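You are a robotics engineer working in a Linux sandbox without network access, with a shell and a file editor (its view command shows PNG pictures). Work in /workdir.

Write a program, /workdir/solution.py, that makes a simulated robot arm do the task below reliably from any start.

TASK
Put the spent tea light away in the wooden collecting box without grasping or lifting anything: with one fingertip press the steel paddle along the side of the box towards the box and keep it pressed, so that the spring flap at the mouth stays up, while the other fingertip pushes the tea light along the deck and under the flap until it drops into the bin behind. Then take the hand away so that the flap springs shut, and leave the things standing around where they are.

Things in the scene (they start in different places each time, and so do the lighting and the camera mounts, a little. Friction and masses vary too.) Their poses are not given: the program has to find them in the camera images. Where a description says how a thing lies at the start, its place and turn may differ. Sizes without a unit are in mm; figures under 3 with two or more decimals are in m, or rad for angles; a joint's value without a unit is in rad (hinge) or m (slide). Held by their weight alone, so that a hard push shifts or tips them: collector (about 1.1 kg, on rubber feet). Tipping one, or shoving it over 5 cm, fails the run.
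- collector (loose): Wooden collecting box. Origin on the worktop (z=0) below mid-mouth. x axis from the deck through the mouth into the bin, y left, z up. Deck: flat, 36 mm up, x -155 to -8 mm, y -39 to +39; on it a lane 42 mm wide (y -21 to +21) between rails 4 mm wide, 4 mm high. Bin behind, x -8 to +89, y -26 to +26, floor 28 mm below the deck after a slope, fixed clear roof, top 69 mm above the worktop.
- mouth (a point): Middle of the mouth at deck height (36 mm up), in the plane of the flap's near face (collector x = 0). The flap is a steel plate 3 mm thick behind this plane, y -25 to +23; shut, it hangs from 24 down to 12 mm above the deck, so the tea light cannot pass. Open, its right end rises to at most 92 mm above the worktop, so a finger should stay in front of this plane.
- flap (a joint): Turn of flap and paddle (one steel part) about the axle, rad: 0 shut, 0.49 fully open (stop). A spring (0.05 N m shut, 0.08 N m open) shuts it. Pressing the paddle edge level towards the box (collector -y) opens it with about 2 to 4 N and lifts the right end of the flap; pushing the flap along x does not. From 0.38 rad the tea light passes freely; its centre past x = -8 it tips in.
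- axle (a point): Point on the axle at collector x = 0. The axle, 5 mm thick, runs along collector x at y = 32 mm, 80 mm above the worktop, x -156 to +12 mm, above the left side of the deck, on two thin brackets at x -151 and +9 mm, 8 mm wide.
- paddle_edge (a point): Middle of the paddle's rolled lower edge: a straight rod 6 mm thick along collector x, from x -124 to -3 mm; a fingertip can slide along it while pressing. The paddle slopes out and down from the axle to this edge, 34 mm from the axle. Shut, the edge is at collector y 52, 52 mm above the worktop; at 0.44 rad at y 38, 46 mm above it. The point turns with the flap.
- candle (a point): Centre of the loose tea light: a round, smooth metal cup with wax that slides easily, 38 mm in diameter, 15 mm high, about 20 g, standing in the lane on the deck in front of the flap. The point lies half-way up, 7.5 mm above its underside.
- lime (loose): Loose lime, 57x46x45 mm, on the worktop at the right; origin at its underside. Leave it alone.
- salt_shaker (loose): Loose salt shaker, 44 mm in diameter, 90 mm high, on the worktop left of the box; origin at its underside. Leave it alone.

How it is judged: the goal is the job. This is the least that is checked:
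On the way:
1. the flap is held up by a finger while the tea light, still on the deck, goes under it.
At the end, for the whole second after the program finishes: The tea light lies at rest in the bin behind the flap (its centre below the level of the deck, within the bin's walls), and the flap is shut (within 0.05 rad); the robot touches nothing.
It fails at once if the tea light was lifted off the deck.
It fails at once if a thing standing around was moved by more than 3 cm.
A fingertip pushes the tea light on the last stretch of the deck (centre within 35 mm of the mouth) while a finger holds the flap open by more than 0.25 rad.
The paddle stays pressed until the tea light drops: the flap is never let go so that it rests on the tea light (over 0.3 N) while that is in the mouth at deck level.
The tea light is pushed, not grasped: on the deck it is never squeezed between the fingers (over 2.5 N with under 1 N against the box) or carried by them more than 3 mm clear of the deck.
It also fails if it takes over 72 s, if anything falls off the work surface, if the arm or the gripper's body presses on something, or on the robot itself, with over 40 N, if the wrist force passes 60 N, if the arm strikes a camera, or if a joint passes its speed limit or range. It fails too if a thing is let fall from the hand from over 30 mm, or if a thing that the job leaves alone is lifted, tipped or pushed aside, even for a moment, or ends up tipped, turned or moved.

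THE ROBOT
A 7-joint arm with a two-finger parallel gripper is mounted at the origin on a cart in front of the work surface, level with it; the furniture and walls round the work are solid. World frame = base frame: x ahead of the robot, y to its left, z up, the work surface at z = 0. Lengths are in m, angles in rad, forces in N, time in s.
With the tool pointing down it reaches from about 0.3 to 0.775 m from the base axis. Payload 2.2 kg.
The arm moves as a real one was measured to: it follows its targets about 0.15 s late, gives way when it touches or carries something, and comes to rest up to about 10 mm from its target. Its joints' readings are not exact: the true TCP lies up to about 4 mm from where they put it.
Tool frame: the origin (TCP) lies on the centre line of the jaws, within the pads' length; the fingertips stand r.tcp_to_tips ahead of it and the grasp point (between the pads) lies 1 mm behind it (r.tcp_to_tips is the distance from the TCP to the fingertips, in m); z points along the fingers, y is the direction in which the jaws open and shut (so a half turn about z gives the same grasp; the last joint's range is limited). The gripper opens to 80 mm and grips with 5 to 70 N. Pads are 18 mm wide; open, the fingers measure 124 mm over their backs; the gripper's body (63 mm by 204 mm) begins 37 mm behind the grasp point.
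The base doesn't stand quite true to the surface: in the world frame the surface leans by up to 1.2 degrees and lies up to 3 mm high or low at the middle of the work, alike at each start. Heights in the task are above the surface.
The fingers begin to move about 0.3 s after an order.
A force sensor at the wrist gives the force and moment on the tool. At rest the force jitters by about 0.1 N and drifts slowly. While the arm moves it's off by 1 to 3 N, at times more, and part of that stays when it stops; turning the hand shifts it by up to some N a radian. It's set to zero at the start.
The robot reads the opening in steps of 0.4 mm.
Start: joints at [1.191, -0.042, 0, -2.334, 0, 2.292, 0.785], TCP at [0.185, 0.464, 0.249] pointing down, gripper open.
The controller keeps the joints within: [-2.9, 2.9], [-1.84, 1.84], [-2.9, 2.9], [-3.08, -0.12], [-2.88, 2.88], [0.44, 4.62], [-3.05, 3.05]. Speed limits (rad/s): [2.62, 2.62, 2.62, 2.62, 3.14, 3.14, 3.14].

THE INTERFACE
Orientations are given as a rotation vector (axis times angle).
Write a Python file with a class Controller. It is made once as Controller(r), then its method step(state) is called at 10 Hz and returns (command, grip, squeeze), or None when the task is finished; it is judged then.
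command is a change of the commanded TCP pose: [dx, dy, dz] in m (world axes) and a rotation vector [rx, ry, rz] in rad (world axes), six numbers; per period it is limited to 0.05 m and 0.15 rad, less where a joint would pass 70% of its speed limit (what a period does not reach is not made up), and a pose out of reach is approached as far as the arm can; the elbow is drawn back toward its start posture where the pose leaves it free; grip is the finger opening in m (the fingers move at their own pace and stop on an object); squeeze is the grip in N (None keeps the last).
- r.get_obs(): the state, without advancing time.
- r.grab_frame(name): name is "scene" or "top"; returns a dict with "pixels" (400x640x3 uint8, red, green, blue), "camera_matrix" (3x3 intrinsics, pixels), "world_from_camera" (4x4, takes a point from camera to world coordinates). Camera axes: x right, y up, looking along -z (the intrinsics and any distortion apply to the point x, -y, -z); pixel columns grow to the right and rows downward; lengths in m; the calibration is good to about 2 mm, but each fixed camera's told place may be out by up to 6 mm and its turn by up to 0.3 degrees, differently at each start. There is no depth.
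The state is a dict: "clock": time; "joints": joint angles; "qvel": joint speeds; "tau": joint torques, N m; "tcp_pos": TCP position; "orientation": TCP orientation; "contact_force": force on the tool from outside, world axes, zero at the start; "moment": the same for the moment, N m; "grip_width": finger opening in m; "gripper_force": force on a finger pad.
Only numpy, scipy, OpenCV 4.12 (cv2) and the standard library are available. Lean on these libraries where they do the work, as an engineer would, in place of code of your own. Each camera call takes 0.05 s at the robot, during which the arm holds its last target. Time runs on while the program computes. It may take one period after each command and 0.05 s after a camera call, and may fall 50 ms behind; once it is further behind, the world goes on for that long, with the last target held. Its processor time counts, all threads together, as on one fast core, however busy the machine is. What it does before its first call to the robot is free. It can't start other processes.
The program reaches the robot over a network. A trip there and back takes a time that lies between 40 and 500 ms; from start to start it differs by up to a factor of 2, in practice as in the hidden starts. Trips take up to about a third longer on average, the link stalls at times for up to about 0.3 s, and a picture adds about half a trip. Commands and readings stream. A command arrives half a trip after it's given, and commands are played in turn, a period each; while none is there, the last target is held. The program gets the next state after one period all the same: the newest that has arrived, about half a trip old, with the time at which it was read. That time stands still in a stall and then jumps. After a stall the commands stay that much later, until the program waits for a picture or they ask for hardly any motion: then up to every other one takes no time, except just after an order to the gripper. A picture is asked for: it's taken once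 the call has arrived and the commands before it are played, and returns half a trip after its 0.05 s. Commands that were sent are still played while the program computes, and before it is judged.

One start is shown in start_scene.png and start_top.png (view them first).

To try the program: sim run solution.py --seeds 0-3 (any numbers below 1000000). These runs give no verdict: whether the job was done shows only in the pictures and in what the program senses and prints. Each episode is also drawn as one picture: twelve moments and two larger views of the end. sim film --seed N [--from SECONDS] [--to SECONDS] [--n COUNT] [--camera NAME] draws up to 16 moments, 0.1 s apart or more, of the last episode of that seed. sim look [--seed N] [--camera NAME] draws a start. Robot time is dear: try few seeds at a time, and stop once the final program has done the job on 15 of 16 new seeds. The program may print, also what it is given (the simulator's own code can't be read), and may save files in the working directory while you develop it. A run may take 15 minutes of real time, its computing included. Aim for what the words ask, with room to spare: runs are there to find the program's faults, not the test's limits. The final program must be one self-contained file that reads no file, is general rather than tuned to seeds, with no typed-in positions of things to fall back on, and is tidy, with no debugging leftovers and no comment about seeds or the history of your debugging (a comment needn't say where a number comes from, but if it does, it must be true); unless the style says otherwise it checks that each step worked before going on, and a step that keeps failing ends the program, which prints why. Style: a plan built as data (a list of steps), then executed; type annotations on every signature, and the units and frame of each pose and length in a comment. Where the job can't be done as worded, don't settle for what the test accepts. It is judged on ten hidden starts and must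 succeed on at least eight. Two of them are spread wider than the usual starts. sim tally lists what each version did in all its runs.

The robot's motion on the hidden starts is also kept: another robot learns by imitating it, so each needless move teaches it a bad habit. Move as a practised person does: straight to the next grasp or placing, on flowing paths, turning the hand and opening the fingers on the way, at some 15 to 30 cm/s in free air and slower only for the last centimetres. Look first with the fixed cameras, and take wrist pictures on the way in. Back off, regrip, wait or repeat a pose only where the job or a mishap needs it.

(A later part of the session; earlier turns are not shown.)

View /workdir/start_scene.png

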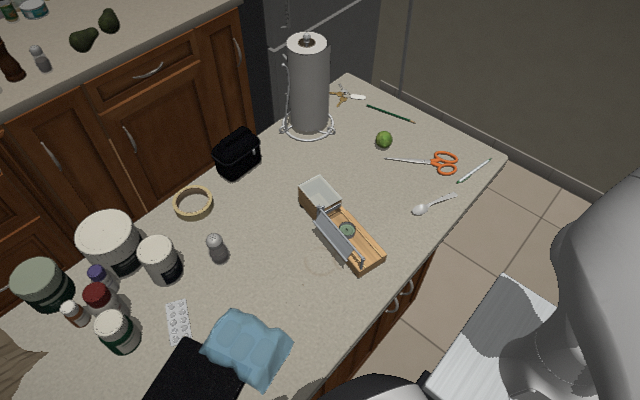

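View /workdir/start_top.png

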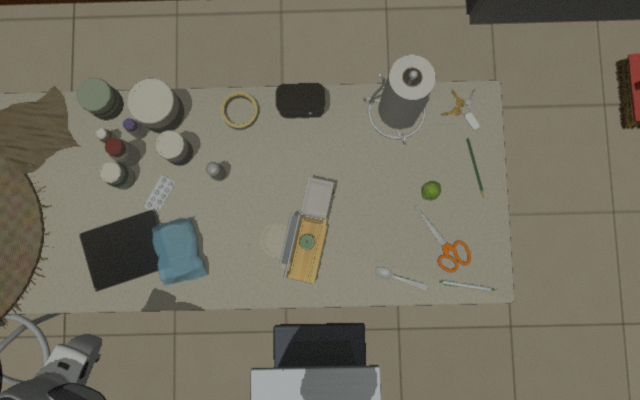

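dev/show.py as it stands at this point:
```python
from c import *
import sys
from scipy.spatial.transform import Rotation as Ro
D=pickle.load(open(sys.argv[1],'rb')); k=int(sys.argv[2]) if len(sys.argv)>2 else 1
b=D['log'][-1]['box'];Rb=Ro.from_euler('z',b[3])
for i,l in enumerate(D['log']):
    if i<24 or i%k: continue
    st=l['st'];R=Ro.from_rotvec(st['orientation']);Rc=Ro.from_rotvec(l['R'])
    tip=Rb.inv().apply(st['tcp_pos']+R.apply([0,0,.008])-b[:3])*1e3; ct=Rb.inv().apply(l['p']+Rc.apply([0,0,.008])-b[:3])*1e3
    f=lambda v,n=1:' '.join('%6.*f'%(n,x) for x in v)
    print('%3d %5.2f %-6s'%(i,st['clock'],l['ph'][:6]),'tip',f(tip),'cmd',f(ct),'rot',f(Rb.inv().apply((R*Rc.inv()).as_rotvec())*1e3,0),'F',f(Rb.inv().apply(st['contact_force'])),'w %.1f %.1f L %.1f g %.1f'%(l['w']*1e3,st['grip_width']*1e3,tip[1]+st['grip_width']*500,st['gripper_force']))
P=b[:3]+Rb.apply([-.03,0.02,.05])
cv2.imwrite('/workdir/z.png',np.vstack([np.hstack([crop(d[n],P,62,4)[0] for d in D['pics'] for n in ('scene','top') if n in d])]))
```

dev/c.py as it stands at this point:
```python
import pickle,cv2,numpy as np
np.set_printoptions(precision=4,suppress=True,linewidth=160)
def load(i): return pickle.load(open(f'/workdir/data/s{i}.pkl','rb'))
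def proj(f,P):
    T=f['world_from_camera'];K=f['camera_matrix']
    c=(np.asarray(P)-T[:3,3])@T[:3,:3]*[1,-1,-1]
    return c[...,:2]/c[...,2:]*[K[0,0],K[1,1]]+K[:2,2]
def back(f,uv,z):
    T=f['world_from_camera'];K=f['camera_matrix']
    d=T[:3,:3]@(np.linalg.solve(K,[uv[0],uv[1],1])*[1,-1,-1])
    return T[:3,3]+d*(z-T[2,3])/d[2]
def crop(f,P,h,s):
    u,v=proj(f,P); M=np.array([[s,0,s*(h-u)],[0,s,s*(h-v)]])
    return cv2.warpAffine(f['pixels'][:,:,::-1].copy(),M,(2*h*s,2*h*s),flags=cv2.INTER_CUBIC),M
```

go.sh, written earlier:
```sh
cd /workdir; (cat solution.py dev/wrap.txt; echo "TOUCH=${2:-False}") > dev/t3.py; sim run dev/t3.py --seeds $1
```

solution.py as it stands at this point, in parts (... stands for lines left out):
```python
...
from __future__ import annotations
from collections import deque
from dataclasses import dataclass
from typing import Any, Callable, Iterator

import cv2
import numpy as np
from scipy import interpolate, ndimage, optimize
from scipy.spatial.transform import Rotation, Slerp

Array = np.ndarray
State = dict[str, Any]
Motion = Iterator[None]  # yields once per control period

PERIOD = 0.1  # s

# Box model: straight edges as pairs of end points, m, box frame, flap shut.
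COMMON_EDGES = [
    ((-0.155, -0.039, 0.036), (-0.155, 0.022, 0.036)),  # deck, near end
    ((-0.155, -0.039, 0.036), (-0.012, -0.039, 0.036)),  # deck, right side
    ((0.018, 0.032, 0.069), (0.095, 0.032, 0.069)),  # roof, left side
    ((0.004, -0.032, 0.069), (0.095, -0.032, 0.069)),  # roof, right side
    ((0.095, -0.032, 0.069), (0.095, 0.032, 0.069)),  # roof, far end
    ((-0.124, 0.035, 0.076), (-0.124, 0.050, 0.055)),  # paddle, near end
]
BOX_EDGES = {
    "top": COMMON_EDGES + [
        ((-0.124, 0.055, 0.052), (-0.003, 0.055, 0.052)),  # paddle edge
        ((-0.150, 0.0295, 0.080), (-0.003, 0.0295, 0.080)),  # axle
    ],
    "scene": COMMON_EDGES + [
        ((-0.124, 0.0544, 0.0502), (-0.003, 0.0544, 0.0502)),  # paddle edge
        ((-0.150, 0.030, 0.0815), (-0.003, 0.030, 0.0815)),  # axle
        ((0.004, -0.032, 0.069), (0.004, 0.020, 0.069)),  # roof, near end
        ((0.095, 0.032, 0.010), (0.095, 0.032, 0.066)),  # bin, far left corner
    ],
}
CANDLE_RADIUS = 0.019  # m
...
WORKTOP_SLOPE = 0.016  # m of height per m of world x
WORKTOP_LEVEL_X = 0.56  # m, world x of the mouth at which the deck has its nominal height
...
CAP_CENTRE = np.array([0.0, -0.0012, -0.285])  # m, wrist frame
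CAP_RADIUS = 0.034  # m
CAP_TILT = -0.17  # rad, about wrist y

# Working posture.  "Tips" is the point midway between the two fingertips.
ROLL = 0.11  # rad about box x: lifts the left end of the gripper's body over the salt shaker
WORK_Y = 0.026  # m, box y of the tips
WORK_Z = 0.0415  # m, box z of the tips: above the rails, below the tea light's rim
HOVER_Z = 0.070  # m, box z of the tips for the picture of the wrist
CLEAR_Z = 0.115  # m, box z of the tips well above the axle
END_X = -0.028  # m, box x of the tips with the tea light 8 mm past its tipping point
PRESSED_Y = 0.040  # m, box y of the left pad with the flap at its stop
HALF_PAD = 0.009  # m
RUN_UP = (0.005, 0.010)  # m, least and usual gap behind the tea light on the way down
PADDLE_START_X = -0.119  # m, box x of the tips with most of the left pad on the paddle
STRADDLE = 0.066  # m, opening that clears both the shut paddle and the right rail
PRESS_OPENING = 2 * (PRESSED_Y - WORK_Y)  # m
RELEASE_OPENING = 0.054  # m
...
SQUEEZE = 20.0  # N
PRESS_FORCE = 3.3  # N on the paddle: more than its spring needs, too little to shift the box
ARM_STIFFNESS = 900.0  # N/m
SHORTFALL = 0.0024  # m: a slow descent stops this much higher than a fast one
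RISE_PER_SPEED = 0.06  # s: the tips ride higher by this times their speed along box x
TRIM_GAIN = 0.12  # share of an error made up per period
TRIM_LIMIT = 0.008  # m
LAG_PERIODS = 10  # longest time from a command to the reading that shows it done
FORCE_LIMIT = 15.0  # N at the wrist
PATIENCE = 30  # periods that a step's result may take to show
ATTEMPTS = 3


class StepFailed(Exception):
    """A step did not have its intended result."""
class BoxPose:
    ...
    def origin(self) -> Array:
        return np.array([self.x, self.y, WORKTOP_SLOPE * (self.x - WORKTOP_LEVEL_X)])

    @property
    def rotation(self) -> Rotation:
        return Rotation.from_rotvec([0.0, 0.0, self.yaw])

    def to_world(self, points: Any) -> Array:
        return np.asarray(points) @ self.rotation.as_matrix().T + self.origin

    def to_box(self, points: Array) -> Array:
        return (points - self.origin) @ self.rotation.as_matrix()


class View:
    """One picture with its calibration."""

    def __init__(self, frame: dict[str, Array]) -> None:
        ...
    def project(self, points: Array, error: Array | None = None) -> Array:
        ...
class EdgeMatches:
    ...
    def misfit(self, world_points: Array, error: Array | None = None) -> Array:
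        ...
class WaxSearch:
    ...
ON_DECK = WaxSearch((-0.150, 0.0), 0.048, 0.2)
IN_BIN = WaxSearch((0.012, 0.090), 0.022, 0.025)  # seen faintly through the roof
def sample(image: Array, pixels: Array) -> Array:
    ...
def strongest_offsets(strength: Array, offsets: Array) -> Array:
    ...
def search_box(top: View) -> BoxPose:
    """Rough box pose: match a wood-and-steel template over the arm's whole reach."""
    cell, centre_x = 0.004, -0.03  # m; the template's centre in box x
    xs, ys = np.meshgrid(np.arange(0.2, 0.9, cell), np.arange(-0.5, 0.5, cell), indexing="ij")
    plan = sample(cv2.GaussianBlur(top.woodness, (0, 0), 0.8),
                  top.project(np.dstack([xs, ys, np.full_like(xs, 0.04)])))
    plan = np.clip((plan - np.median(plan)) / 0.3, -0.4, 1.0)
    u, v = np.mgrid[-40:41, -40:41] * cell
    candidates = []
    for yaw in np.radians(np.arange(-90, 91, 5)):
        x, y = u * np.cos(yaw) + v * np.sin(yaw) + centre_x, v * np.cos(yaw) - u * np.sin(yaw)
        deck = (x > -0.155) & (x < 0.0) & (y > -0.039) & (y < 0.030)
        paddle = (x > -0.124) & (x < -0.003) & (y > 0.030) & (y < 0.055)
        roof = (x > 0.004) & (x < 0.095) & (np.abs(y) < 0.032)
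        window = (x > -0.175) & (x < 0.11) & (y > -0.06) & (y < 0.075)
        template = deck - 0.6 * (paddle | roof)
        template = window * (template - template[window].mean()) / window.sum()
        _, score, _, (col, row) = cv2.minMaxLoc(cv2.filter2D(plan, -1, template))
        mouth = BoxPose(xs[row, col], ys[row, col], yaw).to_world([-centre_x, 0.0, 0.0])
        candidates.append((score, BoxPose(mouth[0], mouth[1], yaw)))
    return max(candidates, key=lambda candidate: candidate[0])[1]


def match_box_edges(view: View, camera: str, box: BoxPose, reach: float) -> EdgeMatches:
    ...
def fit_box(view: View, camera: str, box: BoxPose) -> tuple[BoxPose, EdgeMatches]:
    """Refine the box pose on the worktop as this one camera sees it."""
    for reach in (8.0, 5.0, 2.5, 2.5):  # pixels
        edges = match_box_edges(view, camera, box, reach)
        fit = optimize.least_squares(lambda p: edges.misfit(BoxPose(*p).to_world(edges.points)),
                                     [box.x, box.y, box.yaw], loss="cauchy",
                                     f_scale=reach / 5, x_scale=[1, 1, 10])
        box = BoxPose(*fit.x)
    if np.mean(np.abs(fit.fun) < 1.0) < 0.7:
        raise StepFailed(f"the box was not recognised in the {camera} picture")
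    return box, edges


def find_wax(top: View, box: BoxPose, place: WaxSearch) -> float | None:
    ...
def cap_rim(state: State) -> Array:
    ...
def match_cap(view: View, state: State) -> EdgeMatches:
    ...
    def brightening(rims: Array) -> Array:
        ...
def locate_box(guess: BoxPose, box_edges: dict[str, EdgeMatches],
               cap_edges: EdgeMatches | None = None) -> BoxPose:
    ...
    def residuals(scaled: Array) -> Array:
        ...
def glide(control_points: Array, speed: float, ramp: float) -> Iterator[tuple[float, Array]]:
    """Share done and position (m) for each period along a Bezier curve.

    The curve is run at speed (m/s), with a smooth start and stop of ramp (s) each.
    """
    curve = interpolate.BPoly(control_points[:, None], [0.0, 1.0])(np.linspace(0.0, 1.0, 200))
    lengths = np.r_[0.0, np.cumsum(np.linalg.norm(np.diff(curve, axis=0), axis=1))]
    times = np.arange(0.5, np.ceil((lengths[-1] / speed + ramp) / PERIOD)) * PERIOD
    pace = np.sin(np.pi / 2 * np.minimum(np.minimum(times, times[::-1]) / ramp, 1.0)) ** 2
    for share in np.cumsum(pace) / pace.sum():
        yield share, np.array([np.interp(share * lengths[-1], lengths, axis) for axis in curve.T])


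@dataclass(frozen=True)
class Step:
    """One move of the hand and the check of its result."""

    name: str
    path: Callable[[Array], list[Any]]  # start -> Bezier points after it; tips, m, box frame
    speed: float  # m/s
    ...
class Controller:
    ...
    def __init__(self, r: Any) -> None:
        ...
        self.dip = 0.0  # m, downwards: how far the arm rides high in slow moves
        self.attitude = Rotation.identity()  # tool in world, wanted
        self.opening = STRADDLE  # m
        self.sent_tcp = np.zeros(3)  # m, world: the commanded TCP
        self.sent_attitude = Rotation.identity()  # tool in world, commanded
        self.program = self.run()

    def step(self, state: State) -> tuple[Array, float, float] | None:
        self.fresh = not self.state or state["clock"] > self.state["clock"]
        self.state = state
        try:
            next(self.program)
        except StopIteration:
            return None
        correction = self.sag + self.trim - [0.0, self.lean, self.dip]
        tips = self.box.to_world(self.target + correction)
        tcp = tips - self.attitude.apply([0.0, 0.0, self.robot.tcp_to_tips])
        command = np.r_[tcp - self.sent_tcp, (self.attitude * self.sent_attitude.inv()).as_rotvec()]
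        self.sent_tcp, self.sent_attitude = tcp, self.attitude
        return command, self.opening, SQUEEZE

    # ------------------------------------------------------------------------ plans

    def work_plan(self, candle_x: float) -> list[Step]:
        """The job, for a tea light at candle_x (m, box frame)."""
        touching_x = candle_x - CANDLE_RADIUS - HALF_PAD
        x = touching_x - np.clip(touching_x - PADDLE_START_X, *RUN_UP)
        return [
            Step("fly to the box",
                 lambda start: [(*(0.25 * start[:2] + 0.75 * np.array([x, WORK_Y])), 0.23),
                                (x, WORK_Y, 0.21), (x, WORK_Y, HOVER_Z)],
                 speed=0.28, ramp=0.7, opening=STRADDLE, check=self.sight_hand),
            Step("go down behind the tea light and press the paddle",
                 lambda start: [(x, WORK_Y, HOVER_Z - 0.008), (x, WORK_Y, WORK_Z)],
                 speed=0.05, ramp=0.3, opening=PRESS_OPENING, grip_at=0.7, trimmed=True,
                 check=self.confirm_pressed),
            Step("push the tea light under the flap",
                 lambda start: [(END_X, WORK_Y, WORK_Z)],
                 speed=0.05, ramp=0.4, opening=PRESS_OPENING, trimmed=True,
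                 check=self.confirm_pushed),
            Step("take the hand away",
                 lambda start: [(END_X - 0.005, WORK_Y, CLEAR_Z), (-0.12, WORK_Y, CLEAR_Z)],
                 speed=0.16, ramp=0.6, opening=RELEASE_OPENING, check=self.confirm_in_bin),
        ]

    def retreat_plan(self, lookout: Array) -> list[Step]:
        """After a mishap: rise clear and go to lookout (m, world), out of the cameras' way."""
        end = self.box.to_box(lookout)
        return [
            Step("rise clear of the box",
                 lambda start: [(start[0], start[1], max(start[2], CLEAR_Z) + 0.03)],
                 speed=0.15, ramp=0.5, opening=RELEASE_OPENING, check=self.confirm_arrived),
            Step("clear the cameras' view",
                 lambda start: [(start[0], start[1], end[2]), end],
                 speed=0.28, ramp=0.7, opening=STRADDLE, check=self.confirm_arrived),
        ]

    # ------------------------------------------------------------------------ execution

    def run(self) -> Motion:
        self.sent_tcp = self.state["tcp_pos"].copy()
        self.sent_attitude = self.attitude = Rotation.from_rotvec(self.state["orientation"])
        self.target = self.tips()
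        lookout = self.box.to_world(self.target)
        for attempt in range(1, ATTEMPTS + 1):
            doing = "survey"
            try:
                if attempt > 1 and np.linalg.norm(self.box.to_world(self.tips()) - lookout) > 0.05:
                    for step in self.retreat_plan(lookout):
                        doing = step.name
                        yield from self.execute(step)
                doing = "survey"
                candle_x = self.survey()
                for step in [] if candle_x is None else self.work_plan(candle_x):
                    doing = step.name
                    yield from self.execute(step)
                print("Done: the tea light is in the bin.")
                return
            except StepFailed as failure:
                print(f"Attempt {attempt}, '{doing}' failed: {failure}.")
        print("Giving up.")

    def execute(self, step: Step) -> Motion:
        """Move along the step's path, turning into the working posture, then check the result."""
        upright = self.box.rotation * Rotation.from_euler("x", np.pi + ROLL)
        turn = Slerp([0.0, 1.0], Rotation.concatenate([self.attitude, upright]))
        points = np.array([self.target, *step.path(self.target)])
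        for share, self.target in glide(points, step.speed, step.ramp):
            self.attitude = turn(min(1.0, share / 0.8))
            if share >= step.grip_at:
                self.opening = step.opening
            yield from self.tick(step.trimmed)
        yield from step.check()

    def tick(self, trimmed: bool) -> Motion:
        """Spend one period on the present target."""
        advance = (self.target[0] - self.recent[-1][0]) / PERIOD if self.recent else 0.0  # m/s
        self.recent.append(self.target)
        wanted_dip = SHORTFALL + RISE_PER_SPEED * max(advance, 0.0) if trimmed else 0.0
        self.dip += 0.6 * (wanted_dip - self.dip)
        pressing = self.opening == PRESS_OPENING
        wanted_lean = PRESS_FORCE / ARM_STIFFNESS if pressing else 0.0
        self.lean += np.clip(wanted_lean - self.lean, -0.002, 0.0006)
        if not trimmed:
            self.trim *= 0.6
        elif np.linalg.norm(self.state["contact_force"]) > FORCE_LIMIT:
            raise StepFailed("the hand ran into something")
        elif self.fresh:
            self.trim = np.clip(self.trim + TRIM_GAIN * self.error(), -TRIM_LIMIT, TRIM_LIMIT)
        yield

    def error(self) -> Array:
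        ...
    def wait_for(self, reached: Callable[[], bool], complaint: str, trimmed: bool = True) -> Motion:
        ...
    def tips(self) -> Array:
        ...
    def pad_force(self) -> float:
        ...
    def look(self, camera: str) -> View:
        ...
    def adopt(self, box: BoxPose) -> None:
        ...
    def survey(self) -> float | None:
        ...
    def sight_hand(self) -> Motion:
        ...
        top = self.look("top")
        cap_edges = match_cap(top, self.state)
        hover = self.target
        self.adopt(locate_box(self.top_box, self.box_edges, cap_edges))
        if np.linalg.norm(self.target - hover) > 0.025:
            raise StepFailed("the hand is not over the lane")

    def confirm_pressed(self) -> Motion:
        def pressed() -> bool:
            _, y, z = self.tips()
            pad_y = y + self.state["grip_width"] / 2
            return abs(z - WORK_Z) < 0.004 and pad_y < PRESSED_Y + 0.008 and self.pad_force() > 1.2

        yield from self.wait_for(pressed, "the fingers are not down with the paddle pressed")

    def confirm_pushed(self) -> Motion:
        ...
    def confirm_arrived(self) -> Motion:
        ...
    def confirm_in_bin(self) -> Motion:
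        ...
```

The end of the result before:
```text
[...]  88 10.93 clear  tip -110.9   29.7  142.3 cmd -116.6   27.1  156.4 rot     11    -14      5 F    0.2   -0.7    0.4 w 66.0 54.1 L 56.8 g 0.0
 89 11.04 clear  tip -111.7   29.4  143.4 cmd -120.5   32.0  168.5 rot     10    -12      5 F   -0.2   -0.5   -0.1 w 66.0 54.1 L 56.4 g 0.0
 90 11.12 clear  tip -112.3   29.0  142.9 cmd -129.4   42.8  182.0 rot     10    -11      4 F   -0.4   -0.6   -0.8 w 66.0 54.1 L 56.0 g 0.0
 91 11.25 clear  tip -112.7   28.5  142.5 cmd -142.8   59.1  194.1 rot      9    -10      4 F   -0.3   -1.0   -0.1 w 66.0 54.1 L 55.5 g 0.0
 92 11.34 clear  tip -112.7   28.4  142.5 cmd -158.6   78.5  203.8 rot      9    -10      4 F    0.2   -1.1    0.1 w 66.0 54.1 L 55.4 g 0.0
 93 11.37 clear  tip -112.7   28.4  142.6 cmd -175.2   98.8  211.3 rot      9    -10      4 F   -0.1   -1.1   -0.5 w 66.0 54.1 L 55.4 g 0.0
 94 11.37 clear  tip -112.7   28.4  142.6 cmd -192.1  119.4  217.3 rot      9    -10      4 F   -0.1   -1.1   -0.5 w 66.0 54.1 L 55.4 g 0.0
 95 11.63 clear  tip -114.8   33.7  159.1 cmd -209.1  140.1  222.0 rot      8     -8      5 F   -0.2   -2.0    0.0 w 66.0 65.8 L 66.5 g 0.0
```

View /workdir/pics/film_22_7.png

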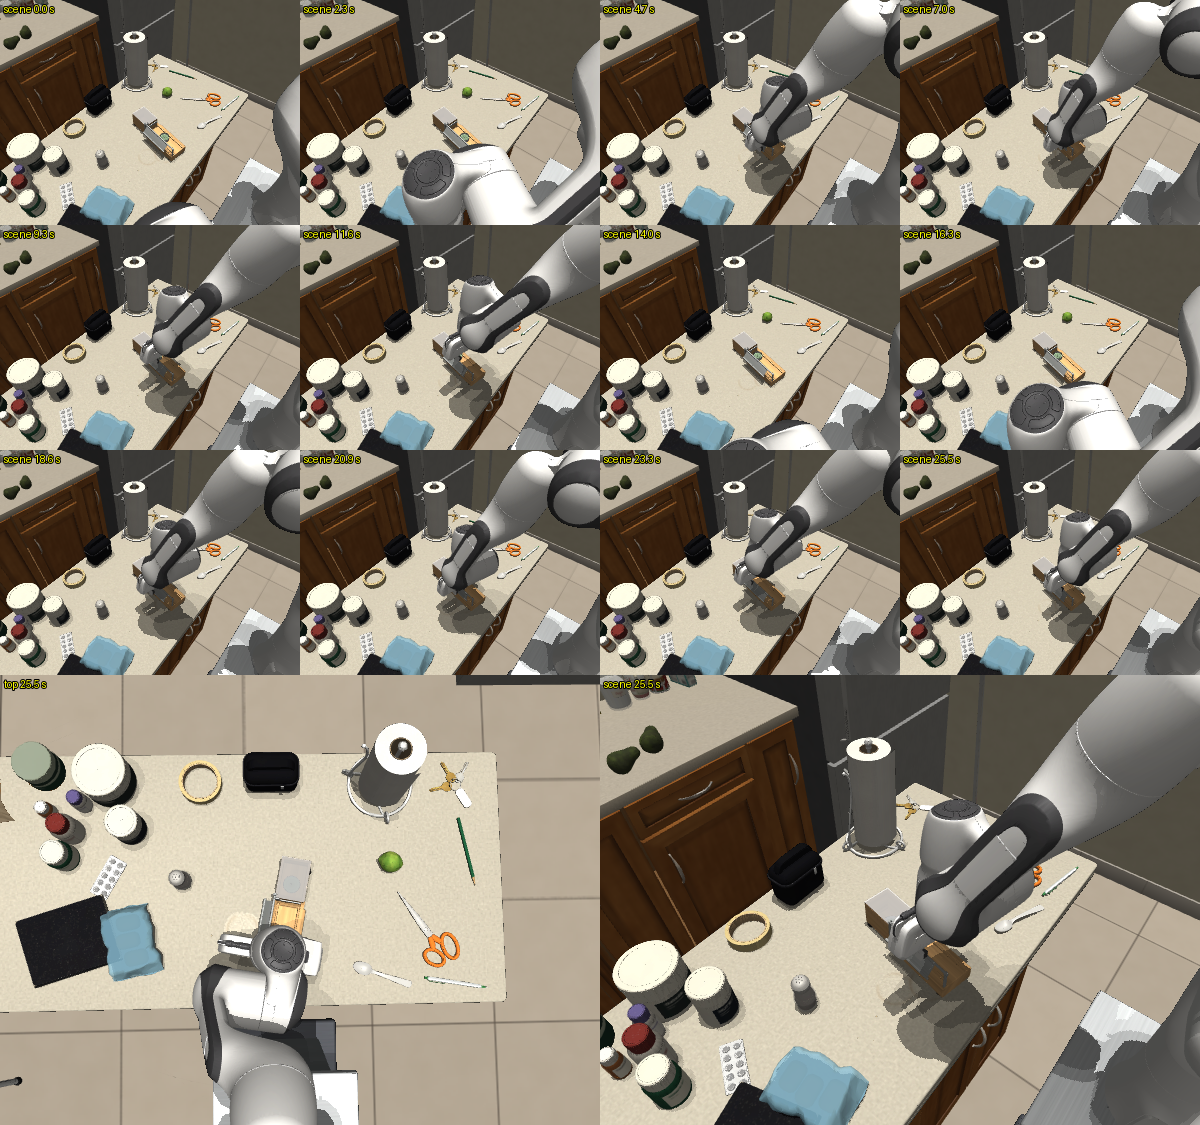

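```bash
cd /workdir; python3 - <<'E'
s=open('solution.py').read()
def rep(a,b):
    global s
    assert a in s,a
    s=s.replace(a,b)
rep("    path: Callable[[Array], list[Any]]  # start -> Bezier points after it; tips, m, box frame\n","    path: list[Point]  # m, box frame: Bezier control points of the tips after the present one\n")
rep("State = dict","Point = tuple[float, float, float]\nState = dict")
rep("tips: above the rails, below the tea light's rim","tips: clear of the deck, below the paddle's edge")
rep("FORCE_LIMIT =","TURN_LIMIT = 0.12  # rad per period\nFORCE_LIMIT =")
rep("""        command = np.r_[tcp - self.sent_tcp, (self.attitude * self.sent_attitude.inv()).as_rotvec()]
        self.sent_tcp, self.sent_attitude = tcp, self.attitude
""","""        turn = (self.attitude * self.sent_attitude.inv()).as_rotvec()  # rad, world axes
        turn *= TURN_LIMIT / max(np.linalg.norm(turn), TURN_LIMIT)
        command = np.r_[tcp - self.sent_tcp, turn]
        self.sent_tcp, self.sent_attitude = tcp, Rotation.from_rotvec(turn) * self.sent_attitude
""")
rep("""tips = self.box.to_world(self.target + correction)
""","""tips = self.box.to_world(self.target + correction)  # m, world
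""")
a=s.index("    def work_plan");b=s.index("    def execute")
s=s[:a]+'''    def work_plan(self, candle_x: float) -> list[Step]:
        """The job, for a tea light at candle_x (m, box frame); all places are m, box frame."""
        touching_x = candle_x - CANDLE_RADIUS - HALF_PAD
        x = touching_x - np.clip(touching_x - PADDLE_START_X, *RUN_UP)
        via_x, via_y = 0.25 * self.target[:2] + 0.75 * np.array([x, WORK_Y])
        return [
            Step("fly to the box",
                 [(via_x, via_y, 0.23), (x, WORK_Y, 0.21), (x, WORK_Y, HOVER_Z)],
                 speed=0.28, ramp=0.7, opening=STRADDLE, check=self.sight_hand),
            Step("go down behind the tea light and press the paddle",
                 [(x, WORK_Y, HOVER_Z - 0.008), (x, WORK_Y, WORK_Z)],
                 speed=0.05, ramp=0.3, opening=PRESS_OPENING, grip_at=0.7, trimmed=True,
                 check=self.confirm_pressed),
            Step("push the tea light under the flap",
                 [(END_X, WORK_Y, WORK_Z)],
                 speed=0.05, ramp=0.4, opening=PRESS_OPENING, trimmed=True,
                 check=self.confirm_pushed),
            Step("take the hand away",
                 [(END_X - 0.025, WORK_Y, CLEAR_Z), (CLEAR_X, WORK_Y, CLEAR_Z)],
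                 speed=0.16, ramp=0.6, opening=RELEASE_OPENING, check=self.confirm_in_bin),
        ]

    def retreat_plan(self, lookout: Array) -> list[Step]:
        """After a mishap: rise clear and go to lookout (m, world), out of the cameras' way."""
        x, y, z = self.target  # m, box frame
        end_x, end_y, end_z = self.box.to_box(lookout)
        if np.hypot(end_x - x, end_y - y) < 0.05:
            return []
        return [
            Step("rise clear of the box",
                 [(x, y, max(z, CLEAR_Z) + 0.01)],
                 speed=0.15, ramp=0.5, opening=RELEASE_OPENING, check=self.confirm_arrived),
            Step("clear the cameras' view",
                 [(x, y, end_z), (end_x, end_y, end_z)],
                 speed=0.28, ramp=0.7, opening=STRADDLE, check=self.confirm_arrived),
        ]

    # ------------------------------------------------------------------------ execution

    def run(self) -> Motion:
        """Look, plan and act; after a failed step, retreat and start afresh a few times."""
        self.sent_tcp = self.state["tcp_pos"].copy()
        self.sent_attitude = self.attitude = Rotation.from_rotvec(self.state["orientation"])
        self.target = self.tips()
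        lookout = self.box.to_world(self.target)  # m, world
        for attempt in range(1, ATTEMPTS + 1):
            try:
                yield from self.play(self.retreat_plan(lookout))
                candle_x = self.survey()
                if candle_x is not None:
                    yield from self.play(self.work_plan(candle_x))
                print("Done: the tea light is in the bin.")
                return
            except StepFailed as failure:
                print(f"Attempt {attempt} failed: {failure}.")
        print(f"Giving up after {ATTEMPTS} attempts.")

    def play(self, plan: list[Step]) -> Motion:
        """Execute the steps in turn; a failure is passed on with the step's name."""
        for step in plan:
            try:
                yield from self.execute(step)
            except StepFailed as failure:
                raise StepFailed(f"in '{step.name}', {failure}") from failure

'''+s[b:]
rep("END_X =","CLEAR_X = -0.120  # m, box x of the tips at which the wrist leaves the bin in view\nEND_X =")
a=s.index("    def confirm_pressed")
s=s[:a]+'''    def paddle_held(self) -> bool:
        """Whether the left pad feels the paddle and has pressed it most of the way in."""
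        pad_y = self.tips()[1] + self.state["grip_width"] / 2  # m, box frame
        return pad_y < PRESSED_Y + 0.008 and self.pad_force() > 1.2

    def confirm_pressed(self) -> Motion:
        """Wait until the fingers are at working height with the paddle held."""
        def pressed() -> bool:
            return abs(self.tips()[2] - WORK_Z) < 0.004 and self.paddle_held()

        yield from self.wait_for(pressed, "the fingers are not down with the paddle pressed")

    def confirm_pushed(self) -> Motion:
        """Keep the paddle held until the finger is far enough in for the tea light to drop."""
        def pushed() -> bool:
            return self.tips()[0] > END_X - 0.003 and self.paddle_held()

        yield from self.wait_for(pushed, "the finger did not reach the mouth with the flap up")

    def confirm_arrived(self) -> Motion:
        """Wait until the tips are near their target in free air."""
        def arrived() -> bool:
            return bool(np.linalg.norm(self.tips() - self.target) < 0.025)

        yield from self.wait_for(arrived, "the hand did not arrive", trimmed=False)

    def confirm_in_bin(self) -> Motion:
        """See the tea light through the bin's roof, where it cannot hinder the flap."""
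        yield from self.tick(False)
        if find_wax(self.look("top"), self.top_box, IN_BIN) is None:
            raise StepFailed("the tea light is not to be seen in the bin")
'''
rep("""    for reach in (8.0, 5.0, 2.5, 2.5):  # pixels
        edges = match_box_edges(view, camera, box, reach)
        fit = optimize.least_squares(lambda p: edges.misfit(BoxPose(*p).to_world(edges.points)),
                                     [box.x, box.y, box.yaw], loss="cauchy",
                                     f_scale=reach / 5, x_scale=[1, 1, 10])
""","""    def residuals(pose: Array, matches: EdgeMatches) -> Array:
        return matches.misfit(BoxPose(*pose).to_world(matches.points))

    for reach in (8.0, 5.0, 2.5, 2.5):  # pixels
        edges = match_box_edges(view, camera, box, reach)
        fit = optimize.least_squares(residuals, [box.x, box.y, box.yaw], args=(edges,),
                                     loss="cauchy", f_scale=reach / 5, x_scale=[1, 1, 10])
""")
rep("""    candidates = []
    for yaw""","""    scores, poses = [], []
    for yaw""")
rep("""        candidates.append((score, BoxPose(mouth[0], mouth[1], yaw)))
    return max(candidates, key=lambda candidate: candidate[0])[1]""","""        scores.append(score)
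        poses.append(BoxPose(mouth[0], mouth[1], yaw))
    return poses[np.argmax(scores)]""")
rep("""    def to_world(self, points: Any) -> Array:
""","""    def to_world(self, points: Any) -> Array:
        \"\"\"Points (m) from the box frame into the world frame.\"\"\"
""")
rep("""    def to_box(self, points: Array) -> Array:
""","""    def to_box(self, points: Array) -> Array:
        \"\"\"Points (m) from the world frame into the box frame.\"\"\"
""")
rep("""float, float] | None:
        self.fresh""","""float, float] | None:
        \"\"\"Give the TCP's move (m, rad, world axes), the opening (m) and the squeeze (N).\"\"\"
        self.fresh""")
rep('''"""Spend one period on the present target."""''','''"""Spend one period on the present target, easing the corrections (m) in and out."""''')
open('solution.py','w').write(s)
w=open('dev/wrap.txt').read()
w=w.replace("            if P:\n","""            V0,V1=View(s.pics[0]['top']),View(s.pics[-1]['top']); b=s.top_box
            xs,ys=np.meshgrid(np.arange(.012,.09,.001),np.arange(-12,13)*.001,indexing='ij'); pr=sample(V1.greenness,V1.project(b.to_world(np.dstack([xs,ys,xs*0+.022])))).mean(1)
            print('box %.3f %.3f %.0f'%(b.x,b.y,np.degrees(b.yaw)),'in bin x',find_wax(V1,b,IN_BIN),'contrast %.3f'%(np.percentile(pr,85)-np.percentile(pr,30)),'periods',{k[:4]:sum(l['ph']==k for l in s.log) for k in dict.fromkeys(l['ph'] for l in s.log)})
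            if P:
""")
open('dev/wrap.txt','w').write(w)
E
mv data/r*.pkl data/old; sh dev/go.sh 105,119,8,125
```

```text
seed 105: stopped at 0.74 s: the program stopped with an error, or used up its computing time (0.74 s)
  peaks (forces smoothed over 0.04 s; joint_speed as a share of its limit): {'wrist_N': 0.03, 'joint_speed': 0.0}
  printed:
    Traceback (most recent call last):
      File "/workdir/dev/t3.py", line 609, in step
        o=super().step(st)
      File "/workdir/dev/t3.py", line 371, in step
        next(self.program)
        ~~~~^^^^^^^^^^^^^^
      File "/workdir/dev/t3.py", line 435, in run
        yield from self.play(self.work_plan(candle_x))
      File "/workdir/dev/t3.py", line 446, in play
        yield from self.execute(step)
      File "/workdir/dev/t3.py", line 607, in execute
        yield from super().execute(step)
      File "/workdir/dev/t3.py", line 454, in execute
        points = np.array([self.target, *step.path(self.target)])
                                         ~~~~~~~~~^^^^^^^^^^^^^
    TypeError: 'list' object is not callable
seed 119: stopped at 0.97 s: the program stopped with an error, or used up its computing time (0.97 s)
  peaks (forces smoothed over 0.04 s; joint_speed as a share of its limit): {'wrist_N': 0.03, 'joint_speed': 0.0}
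  printed:
    Traceback (most recent call last):
      File "/workdir/dev/t3.py", line 609, in step
        o=super().step(st)
      File "/workdir/dev/t3.py", line 371, in step
        next(self.program)
        ~~~~^^^^^^^^^^^^^^
      File "/workdir/dev/t3.py", line 435, in run
        yield from self.play(self.work_plan(candle_x))
      File "/workdir/dev/t3.py", line 446, in play
        yield from self.execute(step)
      File "/workdir/dev/t3.py", line 607, in execute
        yield from super().execute(step)
      File "/workdir/dev/t3.py", line 454, in execute
        points = np.array([self.target, *step.path(self.target)])
                                         ~~~~~~~~~^^^^^^^^^^^^^
    TypeError: 'list' object is not callable
seed 8: stopped at 0.68 s: the program stopped with an error, or used up its computing time (0.68 s)
  peaks (forces smoothed over 0.04 s; joint_speed as a share of its limit): {'wrist_N': 0.03, 'joint_speed': 0.0}
  printed:
    Traceback (most recent call last):
      File "/workdir/dev/t3.py", line 609, in step
        o=super().step(st)
      File "/workdir/dev/t3.py", line 371, in step
        next(self.program)
        ~~~~^^^^^^^^^^^^^^
      File "/workdir/dev/t3.py", line 435, in run
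        yield from self.play(self.work_plan(candle_x))
      File "/workdir/dev/t3.py", line 446, in play
        yield from self.execute(step)
      File "/workdir/dev/t3.py", line 607, in execute
        yield from super().execute(step)
      File "/workdir/dev/t3.py", line 454, in execute
        points = np.array([self.target, *step.path(self.target)])
                                         ~~~~~~~~~^^^^^^^^^^^^^
    TypeError: 'list' object is not callable
seed 125: stopped at 0.68 s: the program stopped with an error, or used up its computing time (0.68 s)
  peaks (forces smoothed over 0.04 s; joint_speed as a share of its limit): {'wrist_N': 0.03, 'joint_speed': 0.0}
  printed:
    Traceback (most recent call last):
      File "/workdir/dev/t3.py", line 609, in step
        o=super().step(st)
      File "/workdir/dev/t3.py", line 371, in step
        next(self.program)
        ~~~~^^^^^^^^^^^^^^
      File "/workdir/dev/t3.py", line 435, in run
        yield from self.play(self.work_plan(candle_x))
      File "/workdir/dev/t3.py", line 446, in play
        yield from self.execute(step)
      File "/workdir/dev/t3.py", line 607, in execute
        yield from super().execute(step)
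      File "/workdir/dev/t3.py", line 454, in execute
        points = np.array([self.target, *step.path(self.target)])
                                         ~~~~~~~~~^^^^^^^^^^^^^
    TypeError: 'list' object is not callable
4 run
```

```bash
cd /workdir; sed -i 's/\*step.path(self.target)\]/*step.path]/' solution.py; sh dev/go.sh 105 && sh dev/go.sh 119,8,125
```

```text
seed 105: ran (10.75 s, 0.12 s of it while the program computed)
  peaks (forces smoothed over 0.04 s; joint_speed as a share of its limit): {'wrist_N': 3.74, 'joint_speed': 0.26}
  printed:
    Done: the tea light is in the bin.
    /workdir/data/r390128.pkl
    box 0.622 0.165 0 in bin x 0.05300000000000003 contrast 0.049 periods {'fly ': 27, 'go d': 14, 'push': 22, 'take': 15}
    push x -110.3..-25.2 z 39.9..41.7 | last stretch pad_y 40.5..40.5 force 3.2..3.3
seed 105 drawn, picture: /workdir/pics/film_27_105.png
1 run
seed 119: ran (11.14 s, 0.12 s of it while the program computed)
  peaks (forces smoothed over 0.04 s; joint_speed as a share of its limit): {'wrist_N': 4.44, 'joint_speed': 0.26}
  printed:
    Done: the tea light is in the bin.
    /workdir/data/r382963.pkl
    box 0.550 0.147 -14 in bin x 0.06100000000000004 contrast 0.044 periods {'fly ': 26, 'go d': 15, 'push': 21, 'take': 15}
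    push x -98.3..-26.3 z 40.5..42.2 | last stretch pad_y 41.1..41.1 force 2.9..3.4
seed 8: ran (10.62 s, 0.12 s of it while the program computed)
  peaks (forces smoothed over 0.04 s; joint_speed as a share of its limit): {'wrist_N': 3.94, 'joint_speed': 0.27}
  printed:
    Done: the tea light is in the bin.
    /workdir/data/r378534.pkl
    box 0.598 0.120 12 in bin x 0.05700000000000004 contrast 0.058 periods {'fly ': 28, 'go d': 14, 'push': 19, 'take': 15}
    push x -92.9..-24.7 z 40.0..41.9 | last stretch pad_y 40.5..40.6 force 3.4..3.6
seed 125: ran (11.32 s, 0.12 s of it while the program computed)
  peaks (forces smoothed over 0.04 s; joint_speed as a share of its limit): {'wrist_N': 4.06, 'joint_speed': 0.27}
  printed:
    Done: the tea light is in the bin.
    /workdir/data/r406548.pkl
    box 0.640 0.040 -13 in bin x 0.056000000000000036 contrast 0.051 periods {'fly ': 30, 'go d': 15, 'push': 25, 'take': 15}
    push x -121.4..-25.6 z 40.3..42.0 | last stretch pad_y 40.9..40.9 force 3.0..3.2
seed 8 drawn, picture: /workdir/pics/film_30_8.png
seed 119 drawn, picture: /workdir/pics/film_30_119.png
seed 125 drawn, picture: /workdir/pics/film_30_125.png
3 run
```

```bash
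cd /workdir/dev; python3 show.py ../data/r390128.pkl | sed -n 8,60p | cut -c1-150; cat > ba.py <<'E'
from c import *
import sys
from scipy.spatial.transform import Rotation as Ro
rows=[]
for fn in sys.argv[1:]:
    D=pickle.load(open(fn,'rb')); b=D['log'][-1]['box']; P=b[:3]+Ro.from_euler('z',b[3]).apply([.0,.05,.05])
    A,B=[crop(D['pics'][k]['top'],P,60,4)[0] for k in (0,-1)]
    rows.append(np.vstack([A,B,np.clip(128+2*(B.astype(int)-A),0,255).astype(np.uint8)]))
cv2.imwrite('../z.png',np.hstack(rows))
E
python3 ba.py ../data/r390128.pkl ../data/r382963.pkl ../data/r378534.pkl ../data/r406548.pkl; cd ..; sim film --seed 105 --from 6 --to 10 --n 12
```

View /workdir/z.png

```text
 31  4.24 go dow tip -112.7   28.4   70.2 cmd -103.8   27.6   50.6 rot    -11     18     -9 F    1.0   -0.9    0.1 w 66.0 66.2 L 61.4 g 0.0
 32  4.35 go dow tip -112.7   28.6   69.9 cmd -103.4   26.9   45.8 rot     -8     18    -10 F    1.3   -1.2    0.2 w 28.0 66.2 L 61.7 g 0.0
 33  4.44 go dow tip -112.6   28.1   68.1 cmd -103.3   26.2   41.3 rot     -6     18    -12 F    0.9   -1.2    0.6 w 28.0 66.2 L 61.1 g 0.0
 34  4.54 go dow tip -112.6   26.9   63.8 cmd -103.3   25.6   39.0 rot     -6     19    -14 F    1.6   -1.1   -0.0 w 28.0 66.2 L 60.0 g 0.0
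 35  4.65 go dow tip -112.4   26.1   58.0 cmd -103.3   25.0   38.7 rot     -6     19    -15 F    1.6   -0.3    0.3 w 28.0 66.2 L 59.2 g 0.0
 36  4.74 go dow tip -111.8   26.0   53.2 cmd -103.3   24.4   38.7 rot     -6     19    -16 F    1.8   -1.7   -0.1 w 28.0 66.2 L 59.1 g 0.0
 37  4.85 go dow tip -111.3   25.7   47.9 cmd -103.3   23.8   38.7 rot     -5     19    -17 F    0.6   -1.2   -0.4 w 28.0 66.2 L 58.7 g 0.0
 38  4.94 go dow tip -110.9   25.2   44.0 cmd -103.3   23.7   38.7 rot     -5     19    -18 F    0.7   -1.7    0.3 w 28.0 62.7 L 56.5 g 0.1
 39  5.04 go dow tip -110.7   25.9   41.8 cmd -103.2   23.7   38.7 rot     -2     20    -17 F    0.5    1.4   -0.8 w 28.0 53.7 L 52.7 g 1.1
 40  5.13 go dow tip -110.5   27.4   41.2 cmd -103.1   23.7   38.7 rot     -0     19    -14 F    1.1    2.2   -1.3 w 28.0 44.6 L 49.7 g 1.3
 41  5.22 push t tip -110.3   27.9   41.3 cmd -102.7   23.6   38.6 rot      1     19    -11 F    1.1    2.0   -0.8 w 28.0 35.5 L 45.7 g 1.3
 42  5.34 push t tip -110.1   27.2   41.2 cmd -101.1   23.5   38.1 rot      1     19     -8 F    0.2    1.5   -1.0 w 28.0 28.7 L 41.6 g 1.3
 43  5.44 push t tip -110.0   26.7   41.1 cmd  -97.5   23.4   37.2 rot      2     19     -5 F   -0.1    1.1   -0.6 w 28.0 28.0 L 40.7 g 1.3
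 44  5.54 push t tip -110.0   26.7   41.0 cmd  -92.6   23.3   36.4 rot      2     19     -2 F    0.4    1.1   -0.4 w 28.0 28.0 L 40.6 g 1.3
 45  5.64 push t tip -109.9   26.6   41.0 cmd  -87.5   23.2   36.0 rot      2     19      1 F    0.5    1.3   -0.5 w 28.0 28.0 L 40.6 g 1.3
 46  5.75 push t tip -109.7   26.4   41.0 cmd  -82.4   23.2   35.8 rot      3     19      4 F   -0.3    1.9   -0.3 w 28.0 28.0 L 40.4 g 1.4
 47  5.84 push t tip -108.7   26.4   41.3 cmd  -77.4   23.1   35.7 rot      3     18      7 F   -0.6    1.6   -0.6 w 28.0 28.0 L 40.4 g 1.4
 48  5.94 push t tip -105.7   26.3   41.7 cmd  -72.4   23.1   35.7 rot      4     14      8 F   -1.2    2.0   -0.0 w 28.0 28.0 L 40.3 g 1.5
 49  6.04 push t tip -100.9   26.3   41.7 cmd  -67.4   23.1   35.7 rot      4      9      9 F   -1.6    2.1    0.7 w 28.0 28.0 L 40.3 g 1.6
 50  6.14 push t tip  -95.3   26.3   41.4 cmd  -62.4   23.1   35.7 rot      4      4      8 F   -0.8    1.8    1.1 w 28.0 28.0 L 40.3 g 1.7
 51  6.24 push t tip  -89.6   26.4   40.9 cmd  -57.4   23.1   35.7 rot      4     -1      8 F   -0.9    1.8    1.3 w 28.0 28.0 L 40.4 g 1.7
 52  6.34 push t tip  -83.9   26.4   40.4 cmd  -52.4   23.1   35.7 rot      4     -7      7 F   -0.7    2.3    0.2 w 28.0 28.0 L 40.4 g 1.7
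 53  6.44 push t tip  -78.3   26.5   40.2 cmd  -47.4   23.1   35.8 rot      4    -13      7 F   -1.3    3.3    1.6 w 28.0 28.0 L 40.5 g 1.7
 54  6.53 push t tip  -73.9   26.5   40.0 cmd  -42.4   23.1   35.8 rot      4    -15      7 F   -0.6    1.4    0.2 w 28.0 28.0 L 40.5 g 1.6
 55  6.62 push t tip  -68.9   26.5   39.9 cmd  -37.4   23.1   35.9 rot      4    -16      7 F   -1.1    1.6    0.6 w 28.0 28.0 L 40.5 g 1.6
 56  6.74 push t tip  -63.1   26.5   40.0 cmd  -32.4   23.1   35.9 rot      4    -17      7 F   -0.4    2.4    0.9 w 28.0 28.0 L 40.5 g 1.6
 57  6.84 push t tip  -58.1   26.5   40.0 cmd  -27.6   23.1   36.1 rot      5    -17      7 F   -1.0    1.7    0.6 w 28.0 28.0 L 40.5 g 1.6
 58  6.94 push t tip  -53.1   26.5   40.1 cmd  -24.1   23.1   36.6 rot      5    -17      7 F   -0.9    1.5    0.4 w 28.0 28.0 L 40.5 g 1.6
 59  7.04 push t tip  -48.2   26.5   40.2 cmd  -22.6   23.0   37.6 rot      5    -17      7 F   -0.9    2.9    1.0 w 28.0 28.0 L 40.5 g 1.6
 60  7.14 push t tip  -43.3   26.5   40.2 cmd  -22.4   23.1   38.4 rot      5    -16      7 F   -0.3    1.4    0.9 w 28.0 28.0 L 40.5 g 1.7
 61  7.24 push t tip  -38.4   26.6   40.3 cmd  -22.4   23.0   38.9 rot      5    -16      7 F   -0.1    1.4   -0.1 w 28.0 28.0 L 40.5 g 1.6
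 62  7.34 push t tip  -33.8   26.5   40.4 cmd  -22.4   23.0   39.0 rot      5    -16      6 F    0.0    1.1    0.6 w 28.0 28.0 L 40.5 g 1.6
 63  7.44 take t tip  -30.2   26.6   40.5 cmd  -22.8   25.3   40.6 rot      5    -16      6 F    0.1    1.5    1.1 w 54.0 28.0 L 40.5 g 1.5
 64  7.53 take t tip  -28.1   26.6   40.7 cmd  -23.8   27.2   43.3 rot      5    -15      7 F   -0.2    1.8    0.3 w 54.0 28.0 L 40.6 g 1.4
 65  7.64 take t tip  -27.3   26.6   40.9 cmd  -26.0   27.3   49.0 rot      5    -14      7 F    0.1    1.6   -0.5 w 54.0 28.0 L 40.5 g 1.4
 66  7.73 take t tip  -27.3   26.6   40.9 cmd  -30.0   27.3   58.2 rot      5    -14      7 F    0.0    1.7   -0.8 w 54.0 28.0 L 40.5 g 1.3
 67  7.84 take t tip  -27.3   26.9   41.0 cmd  -36.4   27.3   70.2 rot      5    -14      6 F   -0.1    1.3   -1.1 w 54.0 28.0 L 40.9 g 1.3
 68  7.94 take t tip  -27.1   28.8   41.6 cmd  -45.4   27.4   83.0 rot      5    -14      7 F   -0.0    1.2    0.1 w 54.0 28.0 L 42.8 g 1.2
 69  8.04 take t tip  -26.5   31.0   42.7 cmd  -56.5   27.4   94.4 rot      6    -16      7 F    0.4    1.0    0.8 w 54.0 30.6 L 46.3 g 0.9
 70  8.12 take t tip  -25.7   31.7   44.5 cmd  -69.5   27.4  103.5 rot      6    -17      6 F    0.2    0.3   -1.7 w 54.0 38.2 L 50.8 g 1.0
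 71  8.24 take t tip  -25.2   32.6   51.8 cmd  -83.7   27.4  109.8 rot      6    -18      6 F    1.9   -1.0   -1.9 w 54.0 49.5 L 57.3 g 0.0
 72  8.34 take t tip  -27.3   31.9   63.3 cmd  -96.9   27.4  113.1 rot      7    -18      5 F    1.3   -1.3   -2.1 w 54.0 53.3 L 58.5 g 0.0
 73  8.44 take t tip  -34.3   31.6   77.0 cmd -106.8   27.4  114.3 rot      8    -15      4 F    0.6   -2.6   -0.6 w 54.0 54.1 L 58.6 g 0.0
 74  8.54 take t tip  -45.7   32.2   89.7 cmd -112.7   27.4  114.6 rot     10    -12      5 F    2.0   -1.2    0.3 w 54.0 54.1 L 59.2 g 0.0
 75  8.62 take t tip  -57.4   32.5   97.9 cmd -115.0   27.4  114.6 rot     10     -8      5 F    1.5   -0.4    1.6 w 54.0 54.1 L 59.5 g 0.0
 76  8.74 take t tip  -76.1   32.0  105.1 cmd -115.3   27.4  114.6 rot      9      2      7 F    0.1   -2.7    0.4 w 54.0 54.1 L 59.0 g 0.0
 77  8.84 take t tip  -91.6   31.0  108.3 cmd -115.3   27.4  114.6 rot      7     13      8 F    0.9   -0.3    0.3 w 54.0 54.1 L 58.0 g 0.0
picture: /workdir/pics/part_0_105.png
```

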